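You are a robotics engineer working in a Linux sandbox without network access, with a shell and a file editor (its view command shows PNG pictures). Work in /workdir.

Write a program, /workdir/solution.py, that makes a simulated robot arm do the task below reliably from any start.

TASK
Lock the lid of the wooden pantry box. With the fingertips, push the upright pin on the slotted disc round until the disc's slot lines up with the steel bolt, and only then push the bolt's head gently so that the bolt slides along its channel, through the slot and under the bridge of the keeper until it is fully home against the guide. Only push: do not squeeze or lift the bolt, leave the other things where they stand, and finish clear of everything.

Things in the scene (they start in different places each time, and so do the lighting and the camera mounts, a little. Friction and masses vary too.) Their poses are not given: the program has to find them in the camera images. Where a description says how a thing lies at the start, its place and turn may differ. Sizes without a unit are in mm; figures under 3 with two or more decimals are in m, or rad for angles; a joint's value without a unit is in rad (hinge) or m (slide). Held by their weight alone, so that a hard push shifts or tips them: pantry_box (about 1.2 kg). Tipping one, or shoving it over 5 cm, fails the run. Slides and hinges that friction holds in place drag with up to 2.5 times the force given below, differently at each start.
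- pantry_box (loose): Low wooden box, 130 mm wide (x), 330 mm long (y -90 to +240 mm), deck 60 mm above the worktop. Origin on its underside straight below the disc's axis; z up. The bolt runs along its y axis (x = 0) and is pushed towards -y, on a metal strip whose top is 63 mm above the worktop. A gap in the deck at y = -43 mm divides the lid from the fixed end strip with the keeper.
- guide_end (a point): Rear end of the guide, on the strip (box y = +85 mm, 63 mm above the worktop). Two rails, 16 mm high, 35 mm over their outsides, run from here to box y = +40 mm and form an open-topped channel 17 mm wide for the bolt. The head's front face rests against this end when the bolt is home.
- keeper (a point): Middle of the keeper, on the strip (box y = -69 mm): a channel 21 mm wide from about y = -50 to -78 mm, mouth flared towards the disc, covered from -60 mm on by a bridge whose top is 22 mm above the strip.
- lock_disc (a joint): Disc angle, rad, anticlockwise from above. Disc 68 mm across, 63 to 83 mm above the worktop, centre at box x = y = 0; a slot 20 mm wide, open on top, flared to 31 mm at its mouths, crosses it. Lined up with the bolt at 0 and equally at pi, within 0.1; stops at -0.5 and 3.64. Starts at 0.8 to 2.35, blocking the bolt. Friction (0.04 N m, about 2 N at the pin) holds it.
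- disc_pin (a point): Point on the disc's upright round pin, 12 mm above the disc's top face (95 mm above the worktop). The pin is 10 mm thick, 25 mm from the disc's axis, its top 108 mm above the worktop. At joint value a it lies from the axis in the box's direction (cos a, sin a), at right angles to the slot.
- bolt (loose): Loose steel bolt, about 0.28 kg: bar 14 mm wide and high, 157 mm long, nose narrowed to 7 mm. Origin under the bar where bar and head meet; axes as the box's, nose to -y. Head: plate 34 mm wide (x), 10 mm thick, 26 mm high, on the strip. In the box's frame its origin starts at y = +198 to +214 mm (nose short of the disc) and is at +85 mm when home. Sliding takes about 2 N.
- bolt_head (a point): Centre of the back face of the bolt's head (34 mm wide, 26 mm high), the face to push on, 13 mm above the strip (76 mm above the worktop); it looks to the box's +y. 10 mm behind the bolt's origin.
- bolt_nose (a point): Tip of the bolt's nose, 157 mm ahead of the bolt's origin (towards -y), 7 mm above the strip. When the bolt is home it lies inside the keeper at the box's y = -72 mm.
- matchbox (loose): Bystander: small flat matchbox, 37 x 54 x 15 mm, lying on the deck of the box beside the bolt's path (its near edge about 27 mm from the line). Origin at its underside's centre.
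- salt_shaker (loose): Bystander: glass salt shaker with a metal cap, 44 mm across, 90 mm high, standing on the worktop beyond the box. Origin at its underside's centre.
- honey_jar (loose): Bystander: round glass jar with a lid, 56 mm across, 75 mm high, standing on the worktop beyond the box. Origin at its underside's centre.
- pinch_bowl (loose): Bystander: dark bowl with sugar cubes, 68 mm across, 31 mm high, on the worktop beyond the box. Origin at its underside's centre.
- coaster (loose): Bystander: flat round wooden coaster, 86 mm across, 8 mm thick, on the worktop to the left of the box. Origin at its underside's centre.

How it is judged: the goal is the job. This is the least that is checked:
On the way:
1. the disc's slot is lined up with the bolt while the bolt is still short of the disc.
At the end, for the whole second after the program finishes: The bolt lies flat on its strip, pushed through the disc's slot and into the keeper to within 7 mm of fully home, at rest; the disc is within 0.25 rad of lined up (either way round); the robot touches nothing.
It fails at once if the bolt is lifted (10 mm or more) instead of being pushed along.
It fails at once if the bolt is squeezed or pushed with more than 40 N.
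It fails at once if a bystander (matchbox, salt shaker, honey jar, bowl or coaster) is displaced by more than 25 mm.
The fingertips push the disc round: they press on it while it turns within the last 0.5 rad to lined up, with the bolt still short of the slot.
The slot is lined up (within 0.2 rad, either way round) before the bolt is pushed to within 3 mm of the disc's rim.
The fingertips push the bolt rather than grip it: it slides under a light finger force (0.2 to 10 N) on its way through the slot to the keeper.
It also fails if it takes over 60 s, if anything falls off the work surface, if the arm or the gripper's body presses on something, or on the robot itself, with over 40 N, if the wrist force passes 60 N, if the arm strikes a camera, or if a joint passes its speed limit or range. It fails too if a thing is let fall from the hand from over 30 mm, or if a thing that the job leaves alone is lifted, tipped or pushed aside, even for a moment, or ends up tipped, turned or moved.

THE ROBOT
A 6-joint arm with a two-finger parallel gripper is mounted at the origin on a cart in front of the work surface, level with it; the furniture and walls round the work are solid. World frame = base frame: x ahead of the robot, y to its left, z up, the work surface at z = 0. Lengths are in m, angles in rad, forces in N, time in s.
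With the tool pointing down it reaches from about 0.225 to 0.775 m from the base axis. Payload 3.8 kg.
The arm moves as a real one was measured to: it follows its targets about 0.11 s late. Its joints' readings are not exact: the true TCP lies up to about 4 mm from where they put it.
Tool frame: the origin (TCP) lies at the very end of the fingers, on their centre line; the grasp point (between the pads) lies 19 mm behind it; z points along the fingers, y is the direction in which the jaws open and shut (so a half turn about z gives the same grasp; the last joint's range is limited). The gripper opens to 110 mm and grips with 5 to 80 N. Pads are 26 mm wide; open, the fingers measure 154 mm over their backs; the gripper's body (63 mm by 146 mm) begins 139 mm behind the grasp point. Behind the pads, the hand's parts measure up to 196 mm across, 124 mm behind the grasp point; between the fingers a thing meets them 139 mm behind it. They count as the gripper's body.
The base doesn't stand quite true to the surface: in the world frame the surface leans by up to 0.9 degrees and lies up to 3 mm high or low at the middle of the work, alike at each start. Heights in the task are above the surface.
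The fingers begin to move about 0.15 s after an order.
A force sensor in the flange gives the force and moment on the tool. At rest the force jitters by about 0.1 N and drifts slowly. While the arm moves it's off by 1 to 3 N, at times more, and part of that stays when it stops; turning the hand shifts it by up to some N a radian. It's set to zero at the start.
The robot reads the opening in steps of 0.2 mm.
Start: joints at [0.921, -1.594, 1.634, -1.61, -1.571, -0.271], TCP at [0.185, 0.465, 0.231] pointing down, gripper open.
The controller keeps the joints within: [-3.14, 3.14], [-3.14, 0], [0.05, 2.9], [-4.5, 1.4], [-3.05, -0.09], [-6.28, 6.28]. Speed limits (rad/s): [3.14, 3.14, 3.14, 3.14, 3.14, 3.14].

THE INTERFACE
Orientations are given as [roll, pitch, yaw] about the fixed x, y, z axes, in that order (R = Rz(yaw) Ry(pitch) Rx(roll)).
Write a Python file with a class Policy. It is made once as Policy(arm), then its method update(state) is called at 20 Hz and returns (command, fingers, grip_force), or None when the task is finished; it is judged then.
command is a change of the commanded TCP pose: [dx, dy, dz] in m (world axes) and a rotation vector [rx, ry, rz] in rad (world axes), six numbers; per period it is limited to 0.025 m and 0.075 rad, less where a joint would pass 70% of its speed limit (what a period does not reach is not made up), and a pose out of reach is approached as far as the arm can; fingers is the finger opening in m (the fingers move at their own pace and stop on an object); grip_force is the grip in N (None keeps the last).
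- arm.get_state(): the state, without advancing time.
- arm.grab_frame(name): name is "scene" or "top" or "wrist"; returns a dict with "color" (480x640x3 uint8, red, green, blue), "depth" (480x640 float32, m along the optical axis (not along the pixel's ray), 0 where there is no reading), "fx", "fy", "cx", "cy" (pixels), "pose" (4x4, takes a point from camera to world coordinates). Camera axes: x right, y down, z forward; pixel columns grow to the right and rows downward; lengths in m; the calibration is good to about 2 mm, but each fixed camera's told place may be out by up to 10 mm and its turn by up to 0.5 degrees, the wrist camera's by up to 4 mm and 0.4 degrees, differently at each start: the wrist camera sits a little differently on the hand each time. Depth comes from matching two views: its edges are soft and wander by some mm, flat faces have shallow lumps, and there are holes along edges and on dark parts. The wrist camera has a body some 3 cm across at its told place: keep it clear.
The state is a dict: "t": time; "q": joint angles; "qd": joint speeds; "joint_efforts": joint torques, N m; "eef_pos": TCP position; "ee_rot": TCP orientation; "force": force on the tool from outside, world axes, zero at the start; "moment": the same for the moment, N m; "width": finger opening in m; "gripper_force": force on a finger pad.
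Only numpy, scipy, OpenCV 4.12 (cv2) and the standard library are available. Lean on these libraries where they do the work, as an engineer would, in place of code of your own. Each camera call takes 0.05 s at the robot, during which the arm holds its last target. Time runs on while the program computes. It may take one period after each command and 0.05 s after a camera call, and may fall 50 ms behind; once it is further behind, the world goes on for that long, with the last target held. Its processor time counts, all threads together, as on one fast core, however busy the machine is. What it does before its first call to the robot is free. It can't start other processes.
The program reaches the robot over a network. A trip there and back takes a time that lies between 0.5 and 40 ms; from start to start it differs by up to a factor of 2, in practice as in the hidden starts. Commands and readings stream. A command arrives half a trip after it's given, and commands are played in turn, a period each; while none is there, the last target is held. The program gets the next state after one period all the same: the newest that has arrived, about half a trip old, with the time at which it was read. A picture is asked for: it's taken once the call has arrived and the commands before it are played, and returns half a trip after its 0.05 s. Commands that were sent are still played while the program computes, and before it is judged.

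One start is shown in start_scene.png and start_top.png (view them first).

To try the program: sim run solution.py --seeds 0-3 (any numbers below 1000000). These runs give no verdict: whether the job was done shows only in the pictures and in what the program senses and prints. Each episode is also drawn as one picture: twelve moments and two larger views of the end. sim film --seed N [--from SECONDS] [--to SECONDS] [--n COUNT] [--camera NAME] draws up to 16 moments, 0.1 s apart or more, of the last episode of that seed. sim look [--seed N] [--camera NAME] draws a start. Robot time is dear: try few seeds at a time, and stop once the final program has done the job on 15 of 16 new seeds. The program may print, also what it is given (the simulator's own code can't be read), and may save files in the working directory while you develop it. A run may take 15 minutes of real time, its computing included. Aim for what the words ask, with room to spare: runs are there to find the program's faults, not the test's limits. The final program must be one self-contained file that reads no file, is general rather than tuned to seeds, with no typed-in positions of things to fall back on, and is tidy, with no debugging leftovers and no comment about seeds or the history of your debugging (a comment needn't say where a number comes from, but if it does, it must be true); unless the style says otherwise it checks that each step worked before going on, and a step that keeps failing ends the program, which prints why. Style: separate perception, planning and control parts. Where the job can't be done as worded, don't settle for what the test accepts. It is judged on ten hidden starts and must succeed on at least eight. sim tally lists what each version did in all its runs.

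View /workdir/start_scene.png

View /workdir/start_top.png

```bash
cd /workdir; ls -la; sim --help; python3 -V; nproc
```

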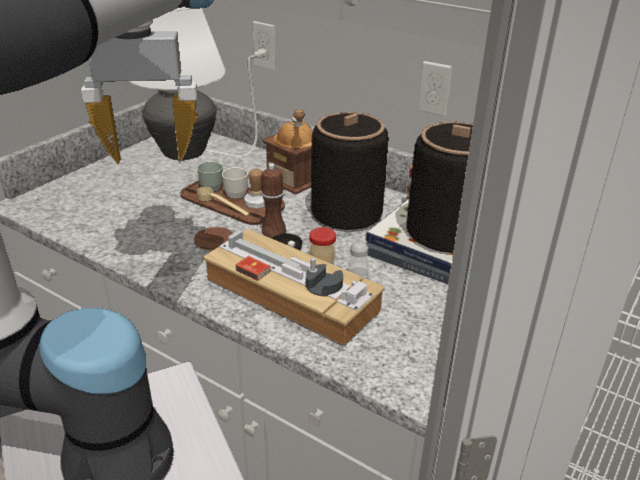

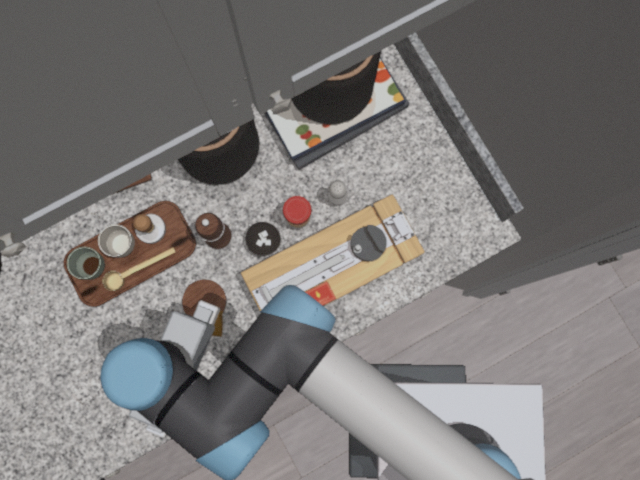

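```text
total 1004
drwxr-xr-x  3 agent agent   4096 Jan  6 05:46 .
drwxr-xr-x 23 root  root    4096 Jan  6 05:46 ..
drwxr-xr-x  2 agent agent   4096 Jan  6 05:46 pics
-rw-r--r--  1 agent agent 521311 Jan  1  1970 start_scene.png
-rw-r--r--  1 agent agent 488360 Jan  1  1970 start_top.png
usage: sim [-h] {run,look,film,tally} ...

positional arguments:
  {run,look,film,tally}

options:
  -h, --help            show this help message and exit
Python 3.13.15
4
```

```bash
cd /workdir; for c in run look film tally; do sim $c --help; done; ls pics; python3 -c "import numpy, scipy, cv2; print(numpy.__version__, scipy.__version__, cv2.__version__)"; python3 -c "import matplotlib"; sim look --seed 1; sim look --seed 2 --camera top; sim look --seed 1 --camera wrist
```

```text
usage: sim run [-h] [--seeds SEEDS] [--film] program

positional arguments:
  program

options:
  -h, --help     show this help message and exit
  --seeds SEEDS
  --film
usage: sim look [-h] [--seed SEED] [--camera CAMERA]

options:
  -h, --help       show this help message and exit
  --seed SEED
  --camera CAMERA
usage: sim film [-h] [--seed SEED] [--from START] [--to STOP] [--n N]
                [--camera CAMERA]

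options:
  -h, --help       show this help message and exit
  --seed SEED
  --from START
  --to STOP
  --n N
  --camera CAMERA
usage: sim tally [-h] [program]

positional arguments:
  program

options:
  -h, --help  show this help message and exit
2.3.5 1.16.1 4.12.0
picture: /workdir/pics/look_1.png
picture: /workdir/pics/look_2.png
picture: /workdir/pics/look_3.png
Traceback (most recent call last):
  File "<string>", line 1, in <module>
    import matplotlib
ModuleNotFoundError: No module named 'matplotlib'
```

View /workdir/pics/look_1.png

View /workdir/pics/look_2.png

View /workdir/pics/look_3.png

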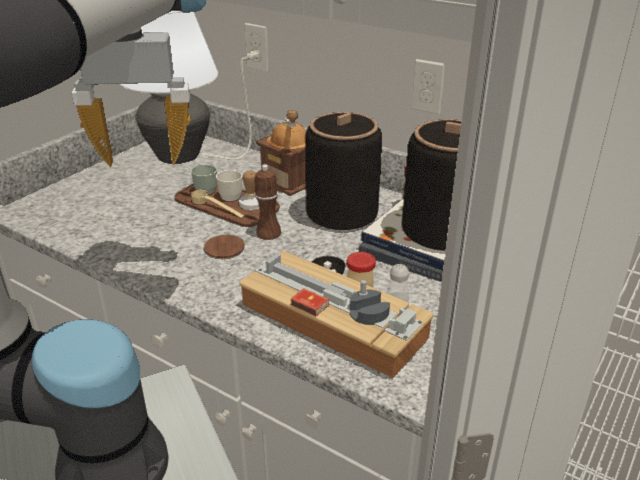

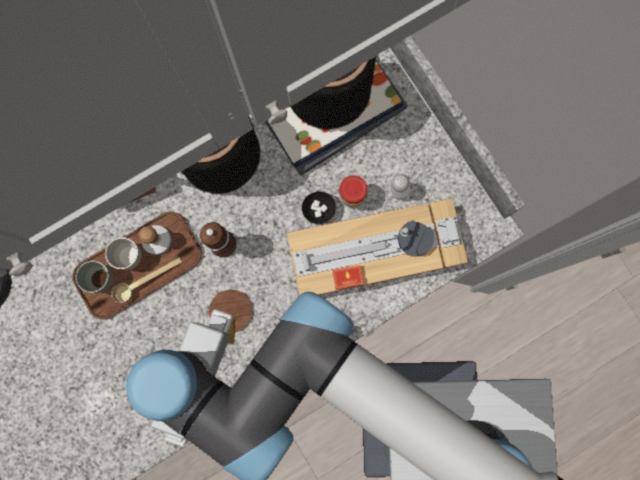

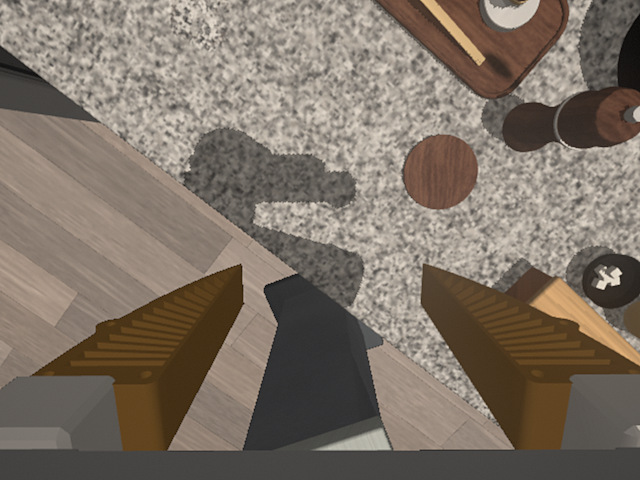

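```bash
cd /workdir; mkdir -p dev data; cat > dev/cap0.py <<'E'
import numpy as np, pickle, time, os
class Policy:
    def __init__(s, arm):
        s.arm=arm; s.n=0
    def update(s, st):
        s.n+=1
        if s.n==1:
            d={k:s.arm.grab_frame(k) for k in ('scene','top','wrist')}
            d['st']=st
            print(st)
            for k in ('scene','top','wrist'): print(k,{a:b for a,b in d[k].items() if a not in('color','depth')})
            s.d=d
        if s.n==30:
            s.d['closed']=s.arm.grab_frame('wrist'); print(st)
            pickle.dump(s.d,open('/workdir/data/c0_%d.pkl'%len(os.listdir('/workdir/data')),'wb'))
            return None
        return [0]*6,0.0,20
E
sim run dev/cap0.py --seeds 0-2; ls data
```

```text
seed 0: ran (2.96 s)
  peaks (forces smoothed over 0.04 s; joint_speed as a share of its limit): {'wrist_N': 0.04, 'joint_speed': 0.0}
  printed:
    {'t': 0.0, 'q': array([ 0.9207  , -1.594296,  1.6338  , -1.610304, -1.5708  , -0.271308]), 'qd': array([ 0.00220674, -0.00092016, -0.00379851, -0.00154996, -0.00330615,
           -0.00025035]), 'joint_efforts': array([ 9.50468731e-02, -2.29508736e+01, -2.45832736e+01, -2.84635569e+00,
            1.58337488e-02,  7.18887134e-03]), 'eef_pos': array([0.18489425, 0.46455713, 0.23110148]), 'ee_rot': array([-3.14158813e+00,  2.55445470e-06, -1.94958465e+00]), 'force': array([0., 0., 0.]), 'moment': array([-4.75420733e-05, -6.68932160e-04,  4.04644020e-04]), 'gripper_force': 0.0, 'width': 0.110504}
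    scene {'fx': 654.8708470343141, 'fy': 654.8708470343141, 'cx': 316.7064057978886, 'cy': 246.6318058370037, 'pose': array([[ 0.89755487, -0.25786365,  0.35763332, -0.02404438],
           [-0.44039033, -0.48523206,  0.75538481, -0.68032923],
           [-0.02125113, -0.83549757, -0.54908305,  0.76705671],
           [ 0.        ,  0.        ,  0.        ,  1.        ]])}
    top {'fx': 705.4457672467871, 'fy': 705.4457672467871, 'cx': 329.05548297925134, 'cy': 240.16517609458054, 'pose': array([[-2.48234527e-04, -9.87334949e-01,  1.58649412e-01,
             2.35768637e-01],
           [-9.99852360e-01, -2.48075082e-03, -1.70030876e-02,
             3.02316879e-01],
           [ 1.71813123e-02, -1.58630210e-01, -9.87188563e-01,
             1.38459930e+00],
           [ 0.00000000e+00,  0.00000000e+00,  0.00000000e+00,
             1.00000000e+00]])}
    wrist {'fx': 376.5155990995663, 'fy': 376.5155990995663, 'cx': 323.01080051904705, 'cy': 242.00488988504995, 'pose': array([[ 9.28993455e-01, -3.59981645e-01, -8.59323957e-02,
             2.06530530e-01],
           [-3.70096136e-01, -9.03671308e-01, -2.15422879e-01,
             5.39769085e-01],
           [-1.06358066e-04,  2.31929692e-01, -9.72732546e-01,
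             4.52193322e-01],
           [ 0.00000000e+00,  0.00000000e+00,  0.00000000e+00,
             1.00000000e+00]])}
    {'t': 1.6083, 'q': array([ 0.9207  , -1.594296,  1.6338  , -1.610304, -1.5708  , -0.271308]), 'qd': array([-0.00092429,  0.00070891, -0.0014742 ,  0.00016116,  0.00045094,
            0.00255456]), 'joint_efforts': array([ 7.71447552e-02, -2.29964283e+01, -2.45899081e+01, -2.83363737e+00,
            3.08310573e-02, -8.36924097e-03]), 'eef_pos': array([0.18489425, 0.46455713, 0.23110148]), 'ee_rot': array([-3.14158813e+00,  2.55445470e-06, -1.94958465e+00]), 'force': array([0.12339209, 0.07191289, 0.12333729]), 'moment': array([ 0.00458631, -0.00090497,  0.00101319]), 'gripper_force': 0.0, 'width': 0.000456}
seed 1: ran (2.96 s)
  peaks (forces smoothed over 0.04 s; joint_speed as a share of its limit): {'wrist_N': 0.04, 'joint_speed': 0.0}
  printed:
    {'t': 0.0, 'q': array([ 0.9207  , -1.594296,  1.6338  , -1.610304, -1.5708  , -0.271296]), 'qd': array([-0.00034627,  0.00087953, -0.003254  , -0.00016709,  0.00379808,
            0.00297096]), 'joint_efforts': array([ 9.89296184e-02, -2.29743525e+01, -2.45744118e+01, -2.84369667e+00,
            3.56193545e-02,  1.67005353e-02]), 'eef_pos': array([0.18489425, 0.46455713, 0.23110148]), 'ee_rot': array([-3.14158813e+00,  2.55450898e-06, -1.94959665e+00]), 'force': array([0., 0., 0.]), 'moment': array([0.0077533 , 0.00516857, 0.00292153]), 'gripper_force': 0.0, 'width': 0.110504}
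    scene {'fx': 654.8708470343141, 'fy': 654.8708470343141, 'cx': 316.7064057978886, 'cy': 246.6318058370037, 'pose': array([[ 0.89920676, -0.2350441 ,  0.36902773, -0.00613981],
           [-0.43747504, -0.49562284,  0.75031566, -0.66079582],
           [ 0.0065413 , -0.83612934, -0.54849334,  0.76563682],
           [ 0.        ,  0.        ,  0.        ,  1.        ]])}
    top {'fx': 705.4457672467871, 'fy': 705.4457672467871, 'cx': 329.05548297925134, 'cy': 240.16517609458054, 'pose': array([[-0.01902899, -0.99070494,  0.13469084,  0.23061547],
           [-0.99967813,  0.01659205, -0.01919235,  0.29301966],
           [ 0.01677916, -0.1350127 , -0.99070179,  1.37706933],
           [ 0.        ,  0.        ,  0.        ,  1.        ]])}
    wrist {'fx': 376.5155990995663, 'fy': 376.5155990995663, 'cx': 323.01080051904705, 'cy': 242.00488988504995, 'pose': array([[ 9.28993455e-01, -3.59981645e-01, -8.59323957e-02,
             2.06529740e-01],
           [-3.70096136e-01, -9.03671308e-01, -2.15422879e-01,
             5.39769518e-01],
           [-1.06358066e-04,  2.31929692e-01, -9.72732546e-01,
             4.52192217e-01],
           [ 0.00000000e+00,  0.00000000e+00,  0.00000000e+00,
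             1.00000000e+00]])}
    {'t': 1.6083, 'q': array([ 0.9207  , -1.594296,  1.6338  , -1.610304, -1.5708  , -0.271296]), 'qd': array([-0.00389024, -0.00060449, -0.00082732, -0.00210349,  0.00231188,
           -0.00127133]), 'joint_efforts': array([ 9.50714969e-02, -2.29943286e+01, -2.45811387e+01, -2.81473354e+00,
            5.85967663e-02, -1.75743174e-02]), 'eef_pos': array([0.18489425, 0.46455713, 0.23110148]), 'ee_rot': array([-3.14158813e+00,  2.55450898e-06, -1.94959665e+00]), 'force': array([-0.11940034, -0.16023449, -0.17093948]), 'moment': array([ 0.00476345, -0.00675499,  0.00031138]), 'gripper_force': 0.0, 'width': 0.000456}
seed 2: ran (2.96 s)
  peaks (forces smoothed over 0.04 s; joint_speed as a share of its limit): {'wrist_N': 0.04, 'joint_speed': 0.0}
  printed:
    {'t': 0.0, 'q': array([ 0.9207  , -1.594296,  1.6338  , -1.610304, -1.5708  , -0.271296]), 'qd': array([-0.00080665, -0.00142548,  0.00224633,  0.00131859,  0.0020092 ,
           -0.00296499]), 'joint_efforts': array([ 9.51111949e-02, -2.29901353e+01, -2.45839733e+01, -2.84671263e+00,
            1.74584125e-02, -1.28706230e-02]), 'eef_pos': array([0.18489425, 0.46455713, 0.23110148]), 'ee_rot': array([-3.14158813e+00,  2.55450898e-06, -1.94959665e+00]), 'force': array([0., 0., 0.]), 'moment': array([-0.00011902,  0.00112639,  0.0008494 ]), 'gripper_force': 0.0, 'width': 0.110504}
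    scene {'fx': 654.8708470343141, 'fy': 654.8708470343141, 'cx': 316.7064057978886, 'cy': 246.6318058370037, 'pose': array([[ 0.90303461, -0.22899282,  0.36344296, -0.03000184],
           [-0.42940434, -0.50454202,  0.74903221, -0.67733574],
           [ 0.01184924, -0.832466  , -0.55394942,  0.77162372],
           [ 0.        ,  0.        ,  0.        ,  1.        ]])}
    top {'fx': 705.4457672467871, 'fy': 705.4457672467871, 'cx': 329.05548297925134, 'cy': 240.16517609458054, 'pose': array([[-0.0297569 , -0.98723298,  0.15647867,  0.22031608],
           [-0.99953348,  0.02831165, -0.01145731,  0.28409472],
           [ 0.00688086, -0.1567466 , -0.98761488,  1.41052428],
           [ 0.        ,  0.        ,  0.        ,  1.        ]])}
    wrist {'fx': 376.5155990995663, 'fy': 376.5155990995663, 'cx': 323.01080051904705, 'cy': 242.00488988504995, 'pose': array([[ 9.28993455e-01, -3.59981645e-01, -8.59323957e-02,
             2.06525658e-01],
           [-3.70096136e-01, -9.03671308e-01, -2.15422879e-01,
             5.39772607e-01],
           [-1.06358066e-04,  2.31929692e-01, -9.72732546e-01,
             4.52189114e-01],
           [ 0.00000000e+00,  0.00000000e+00,  0.00000000e+00,
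             1.00000000e+00]])}
    {'t': 1.6083, 'q': array([ 0.9207  , -1.594296,  1.6338  , -1.610304, -1.5708  , -0.271296]), 'qd': array([-7.81844365e-04, -3.42338202e-03,  4.83150774e-05,  9.70635230e-04,
            2.73875052e-04,  3.24741378e-03]), 'joint_efforts': array([ 9.58205067e-02, -2.30020833e+01, -2.45946539e+01, -2.83406493e+00,
            2.43127490e-02, -7.91971529e-03]), 'eef_pos': array([0.18489425, 0.46455713, 0.23110148]), 'ee_rot': array([-3.14158813e+00,  2.55450898e-06, -1.94959665e+00]), 'force': array([ 0.1459615 , -0.13473874,  0.3351547 ]), 'moment': array([-0.01078929,  0.00588888, -0.00058753]), 'gripper_force': 0.0, 'width': 0.000456}
seed 0 drawn, picture: /workdir/pics/film_3_0.png
seed 1 drawn, picture: /workdir/pics/film_3_1.png
seed 2 drawn, picture: /workdir/pics/film_3_2.png
3 run
c0_0.pkl
c0_1.pkl
c0_2.pkl
```

```bash
cd /workdir; cat > dev/util.py <<'E'
import numpy as np, cv2, pickle
def cloud(f):
    d=f['depth']; v,u=np.mgrid[:480,:640]
    P=np.stack([(u-f['cx'])/f['fx']*d,(v-f['cy'])/f['fy']*d,d],-1)
    return P@f['pose'][:3,:3].T+f['pose'][:3,3], d>0
def hm(z,ok,lo,hi):
    im=cv2.applyColorMap(np.clip((z-lo)/(hi-lo)*255,0,255).astype(np.uint8),cv2.COLORMAP_TURBO); im[~ok]=0; return im
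E
cat > dev/v0.py <<'E'
import sys; sys.path.insert(0,'dev')
from util import *
d=pickle.load(open('data/c0_0.pkl','rb'))
ims=[]
for k in('scene','top','closed'):
    P,ok=cloud(d[k]); ims.append(hm(P[...,2],ok,-.01,.15 if k!='closed' else .4))
ims.append(d['closed']['color'][...,::-1])
cv2.imwrite('pics/a.png',np.vstack([np.hstack(ims[:2]),np.hstack(ims[2:])]))
# ortho map
S=800;im=np.zeros((S,S));ok_=np.zeros((S,S),bool)
for k in('scene','top'):
    P,ok=cloud(d[k]);p=P[ok];p=p[np.argsort(p[:,2])];p=p[p[:,2]<1.0]
    r=((1.1-p[:,0])/.0016).astype(int);c=((0.8-p[:,1])/.0016).astype(int);m=(r>=0)&(r<S)&(c>=0)&(c<S)
    t=np.full((S,S),-1.);t[r[m],c[m]]=p[m,2]; im=np.where(ok_,np.maximum(im,t),t); ok_|=t>-1
o=hm(im,ok_,-.05,.8)
for x in np.arange(0,1.1,.1): cv2.putText(o,'%.1f'%x,(0,int((1.1-x)/.0016)),0,.4,(255,255,255)); cv2.line(o,(25,int((1.1-x)/.0016)),(800,int((1.1-x)/.0016)),(90,90,90))
for y in np.arange(-.4,.8,.1): cv2.putText(o,'%.1f'%y,(int((.8-y)/.0016),790),0,.4,(255,255,255)); cv2.line(o,(int((.8-y)/.0016),0),(int((.8-y)/.0016),780),(90,90,90))
cv2.imwrite('pics/b.png',o)
from scipy.spatial.transform import Rotation as R
T=np.eye(4);T[:3,:3]=R.from_euler('xyz',d['st']['ee_rot']).as_matrix();T[:3,3]=d['st']['eef_pos']
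print(np.linalg.inv(T)@d['wrist']['pose'])
E
python3 dev/v0.py
```

View /workdir/pics/a.png

View /workdir/pics/b.png

```text
[[ 3.12178442e-04  9.72731920e-01  2.31932135e-01 -7.78833692e-02]
 [-9.99999945e-01  2.77949201e-04  1.80261199e-04  7.71620536e-03]
 [ 1.10880470e-04 -2.31932178e-01  9.72731953e-01 -2.21087468e-01]
 [ 0.00000000e+00  0.00000000e+00  0.00000000e+00  1.00000000e+00]]
```

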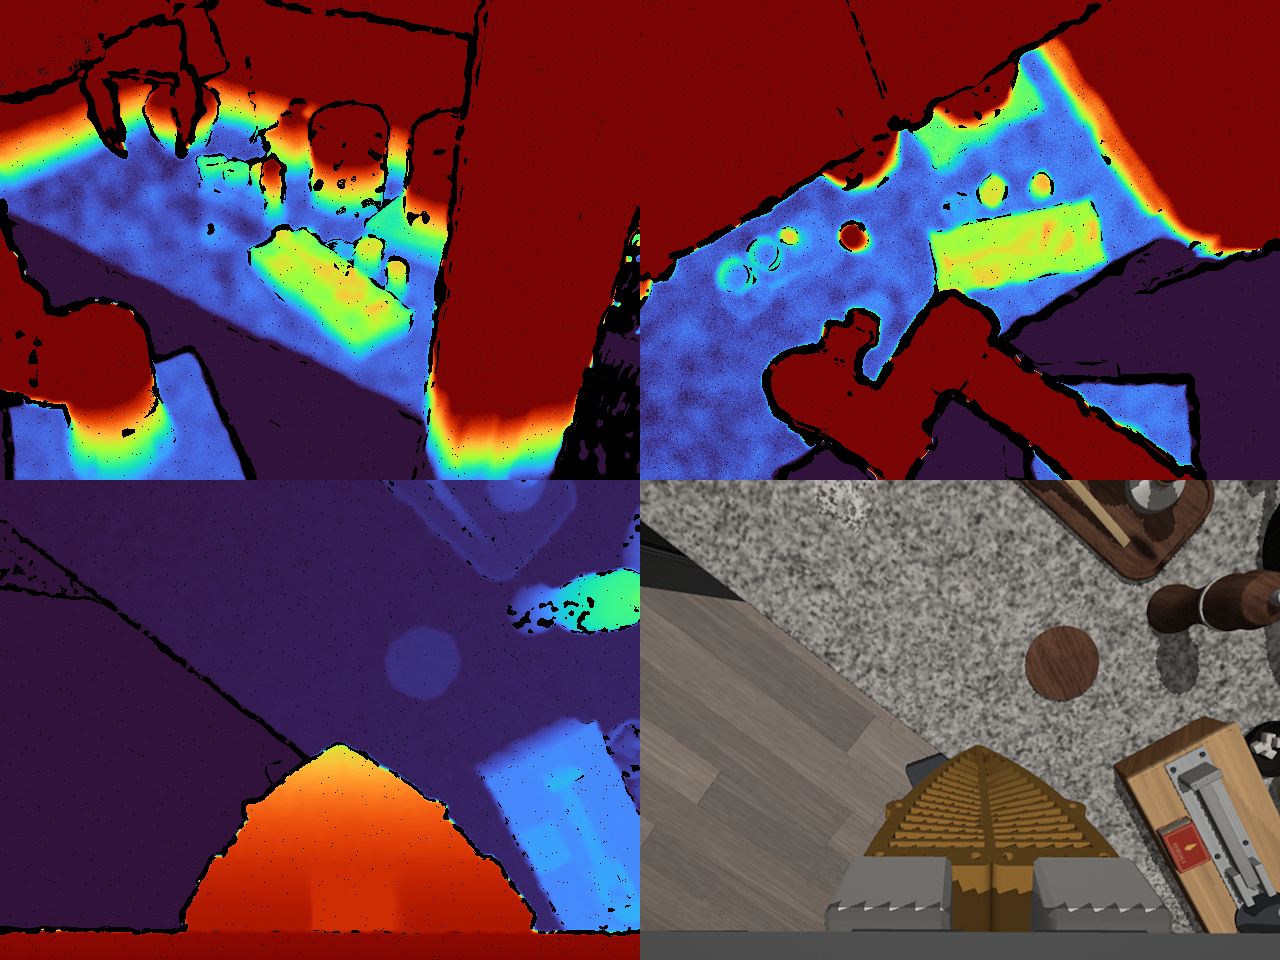

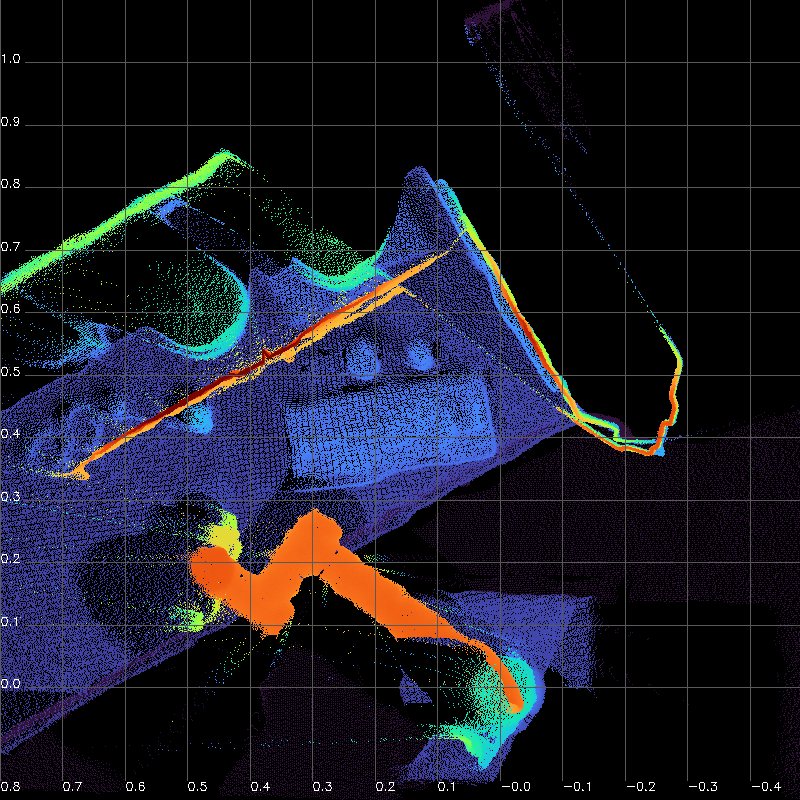

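```bash
cd /workdir; cat > dev/coarse.py <<'E'
import numpy as np, cv2
from scipy.spatial.transform import Rotation
def cloud(f, step=1):
    d=f['depth'][::step,::step]; v,u=np.mgrid[:480:step,:640:step]
    ok=d>0
    P=np.stack([(u-f['cx'])/f['fx']*d,(v-f['cy'])/f['fy']*d,d],-1)[ok]
    return P@f['pose'][:3,:3].T+f['pose'][:3,3], f['color'][::step,::step][ok]
def coarse(frames):
    cell=.004; n=225; org=np.array([0.0,-0.35])
    cnt=np.zeros(n*n); deck=np.zeros(n*n); low=np.zeros(n*n); gray=np.zeros(n*n)
    for f in frames:
        p,c=cloud(f)
        ij=np.floor((p[:,:2]-org)/cell).astype(int)
        m=(ij>=0).all(1)&(ij<n).all(1)&(p[:,2]<.3)
        k=ij[m,1]*n+ij[m,0]; z=p[m,2]; c=c[m].astype(float)
        on=(z>.045)&(z<.095)
        cnt+=np.bincount(k,minlength=n*n); deck+=np.bincount(k,on,n*n); gray+=np.bincount(k,on*c[:,0],n*n)
    ev=((2*deck-cnt)/np.maximum(cnt,1)).reshape(n,n).astype(np.float32)
    gray=(gray/np.maximum(deck,1)).reshape(n,n)
    g=np.arange(-50,51)*cell; X,Y=np.meshgrid(g,g)
    best=(-1e9,)
    for yaw in np.radians(np.arange(-90,90,2)):
        x=X*np.cos(yaw)+Y*np.sin(yaw); y=-X*np.sin(yaw)+Y*np.cos(yaw)
        d=np.maximum(abs(x)-.065,abs(y)-.165)
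        K=np.where(d<0,1,np.where(d<.02,-1,0)).astype(np.float32)
        s=cv2.filter2D(ev,-1,K/abs(K).sum(),borderType=cv2.BORDER_CONSTANT)
        _,v,_,l=cv2.minMaxLoc(s)
        if v>best[0]: best=(v,yaw,org+(np.array(l)+.5)*cell)
    v,yaw,c=best
    XY=org+(np.stack(np.meshgrid(np.arange(n),np.arange(n)),-1)+.5)*cell
    opts=[]
    for a in (yaw,yaw+np.pi):
        o=c-.075*np.array([-np.sin(a),np.cos(a)])
        m=(np.linalg.norm(XY-o,axis=-1)<.03)&(deck.reshape(n,n)>0)
        opts.append((np.median(gray[m]),o,a))
    print(v,opts)
    return min(opts,key=lambda o:o[0])[1:]
E
cat > dev/t.py <<'E'
import sys,time,pickle; sys.path.insert(0,'dev')
from coarse import *
for i in range(3):
    d=pickle.load(open(f'data/c0_{i}.pkl','rb')); t=time.process_time(); print(coarse([d['scene'],d['top']]),time.process_time()-t)
E
python3 dev/t.py
cat dev/coarse.py > dev/cap1.py; cat >> dev/cap1.py <<'E'
import pickle,os
class Policy:
    def __init__(s,arm):
        s.arm=arm; s.g=s.run(); s.w=.11
    def update(s,st):
        s.st=st
        c=next(s.g,None)
        return None if c is None else (c,s.w,20)
    def move(s,p,yaw,T):
        dp=np.array(p)-s.p; dy=yaw-s.yaw; n=int(T*20); prev=0
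        for i in range(1,n+1):
            u=i/n; u=u**3*(10-15*u+6*u*u)
            yield [*(dp*(u-prev)),0,0,dy*(u-prev)]; prev=u
        s.p=np.array(p); s.yaw=yaw
        for i in range(10): yield [0]*6
        print(s.st['t'],s.p,s.st['eef_pos']-s.p,s.st['ee_rot'],s.st['force'],s.st['q'])
    def snap(s,n): s.d[n]=dict(s.arm.grab_frame('wrist'),st=s.st)
    def run(s):
        s.p=s.st['eef_pos'].copy(); s.yaw=s.st['ee_rot'][2]
        s.d={k:s.arm.grab_frame(k) for k in('scene','top')}
        o,a=coarse(list(s.d.values())); s.d['box']=(o,a)
        W=lambda x,y,z:[o[0]+x*np.cos(a)-y*np.sin(a),o[1]+x*np.sin(a)+y*np.cos(a),z]
        yield from s.move(W(0,.075,.23),a,3)
        s.snap('hi')
        yield from s.move(W(.02,.075,.15),a,1.5)
        s.snap('mid')
        yield from s.move(W(.02,.02,.135),a,1.5)
        s.snap('disc')
        s.w=0
        yield from s.move(W(.04,.02,.135),a,1.5)
        s.snap('closed')
        s.d['scene2']=s.arm.grab_frame('scene');s.d['top2']=s.arm.grab_frame('top')
        pickle.dump(s.d,open('/workdir/data/c1_%d.pkl'%len(os.listdir('/workdir/data')),'wb'))
E
sim run dev/cap1.py --seeds 0-1
```

```text
0.806829571723938 [(np.float64(91.57142857142857), array([0.43102361, 0.10613942]), np.float64(0.17453292519943295)), (np.float64(196.7), array([0.40497639, 0.25386058]), np.float64(3.316125578789226))]
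(array([0.43102361, 0.10613942]), np.float64(0.17453292519943295)) 1.3259227299999998
0.8161234855651855 [(np.float64(94.75), array([0.45321037, 0.08177893]), np.float64(0.4886921905584123)), (np.float64(179.8), array([0.38278963, 0.21422107]), np.float64(3.630284844148205))]
(array([0.45321037, 0.08177893]), np.float64(0.4886921905584123)) 1.0634019610000003
0.8139503598213196 [(np.float64(90.0), array([0.42443798, 0.08972989]), np.float64(0.13962634015954636)), (np.float64(194.875), array([0.40356202, 0.23827011]), np.float64(3.2812189937493397))]
(array([0.42443798, 0.08972989]), np.float64(0.13962634015954636)) 0.908608944
seed 0: ran (11.48 s, 0.27 s of it while the program computed)
  peaks (forces smoothed over 0.04 s; joint_speed as a share of its limit): {'wrist_N': 0.39, 'joint_speed': 0.59}
  printed:
    0.8139503598213196 [(np.float64(90.0), array([0.42443798, 0.08972989]), np.float64(0.13962634015954636)), (np.float64(194.875), array([0.40356202, 0.23827011]), np.float64(3.2812189937493397))]
    3.8667 [0.414 0.164 0.23 ] [-3.15579599e-06  8.26947458e-07 -1.99724557e-06] [-3.14158378e+00  7.74081241e-06  1.39615346e-01] [-10.64503871 -10.72822472  -0.16923251] [ 0.071508 -1.729524  1.758504 -1.599768 -1.570788 -3.2097  ]
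    5.925 [0.43380536 0.16678346 0.15      ] [-9.21745561e-07  8.17590498e-07 -2.08203223e-06] [-3.14158380e+00  7.76782488e-06  1.39627346e-01] [ -9.67303523 -10.88021651   0.08339466] [ 0.074568 -1.65378   1.899192 -1.8162   -1.570788 -3.206652]
    7.975 [0.44145988 0.11231872 0.135     ] [-2.02084650e-06 -6.44639396e-07 -1.02151111e-06] [-3.14158291e+00  6.61344864e-06  1.39615346e-01] [ -9.33814314 -10.78453612  -0.51652649] [-0.049452 -1.667328  1.95102  -1.85448  -1.570788 -3.33066 ]
    10.025 [0.46126524 0.11510218 0.135     ] [-2.52525637e-06 -2.58396209e-06  1.89135204e-06] [3.14159054e+00 8.85159665e-06 1.39615346e-01] [-10.03257958 -11.20729225  -0.59089594] [-0.041196 -1.617288  1.905012 -1.858512 -1.5708   -3.322404]
seed 1: ran (11.42 s, 0.2 s of it while the program computed)
  peaks (forces smoothed over 0.04 s; joint_speed as a share of its limit): {'wrist_N': 0.41, 'joint_speed': 0.66}
  printed:
    0.8161234855651855 [(np.float64(94.75), array([0.45321037, 0.08177893]), np.float64(0.4886921905584123)), (np.float64(179.8), array([0.38278963, 0.21422107]), np.float64(3.630284844148205))]
    3.8083 [0.418 0.148 0.23 ] [-6.09506337e-06 -3.55732379e-06 -4.09514207e-06] [-3.14157630e+00  1.46608117e-05  4.84543346e-01] [-3.48367178 11.14571491 -0.17777882] [ 0.033288 -1.734228  1.762392 -1.59894  -1.570788 -3.592848]
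    5.8583 [0.43565895 0.15738943 0.15      ] [-3.17449896e-06  2.66039118e-07 -1.22900519e-06] [-3.14158161e+00  4.08256277e-06  4.84555346e-01] [-2.86309608 10.69723328  0.40235322] [ 0.053196 -1.65768   1.90272  -1.815828 -1.570788 -3.572952]
    7.9083 [0.46147989 0.10882731 0.135     ] [2.19518618e-06 4.76430184e-07 6.04846097e-06] [-3.14158740e+00 -7.42897172e-06  4.84555346e-01] [-3.17305463 10.59591953  0.13099663] [-0.054936 -1.620456  1.908    -1.858344 -1.570788 -3.681084]
    9.9583 [0.47913884 0.11821674 0.135     ] [-7.16883970e-06 -2.00906443e-06 -5.30661926e-06] [-3.14158579e+00  1.94813884e-05  4.84555347e-01] [-3.11131769 10.53496893  0.52117827] [-0.033084 -1.572636  1.861596 -1.859736 -1.5708   -3.659232]
seed 0 drawn, picture: /workdir/pics/film_5_0.png
seed 1 drawn, picture: /workdir/pics/film_5_1.png
2 run
```

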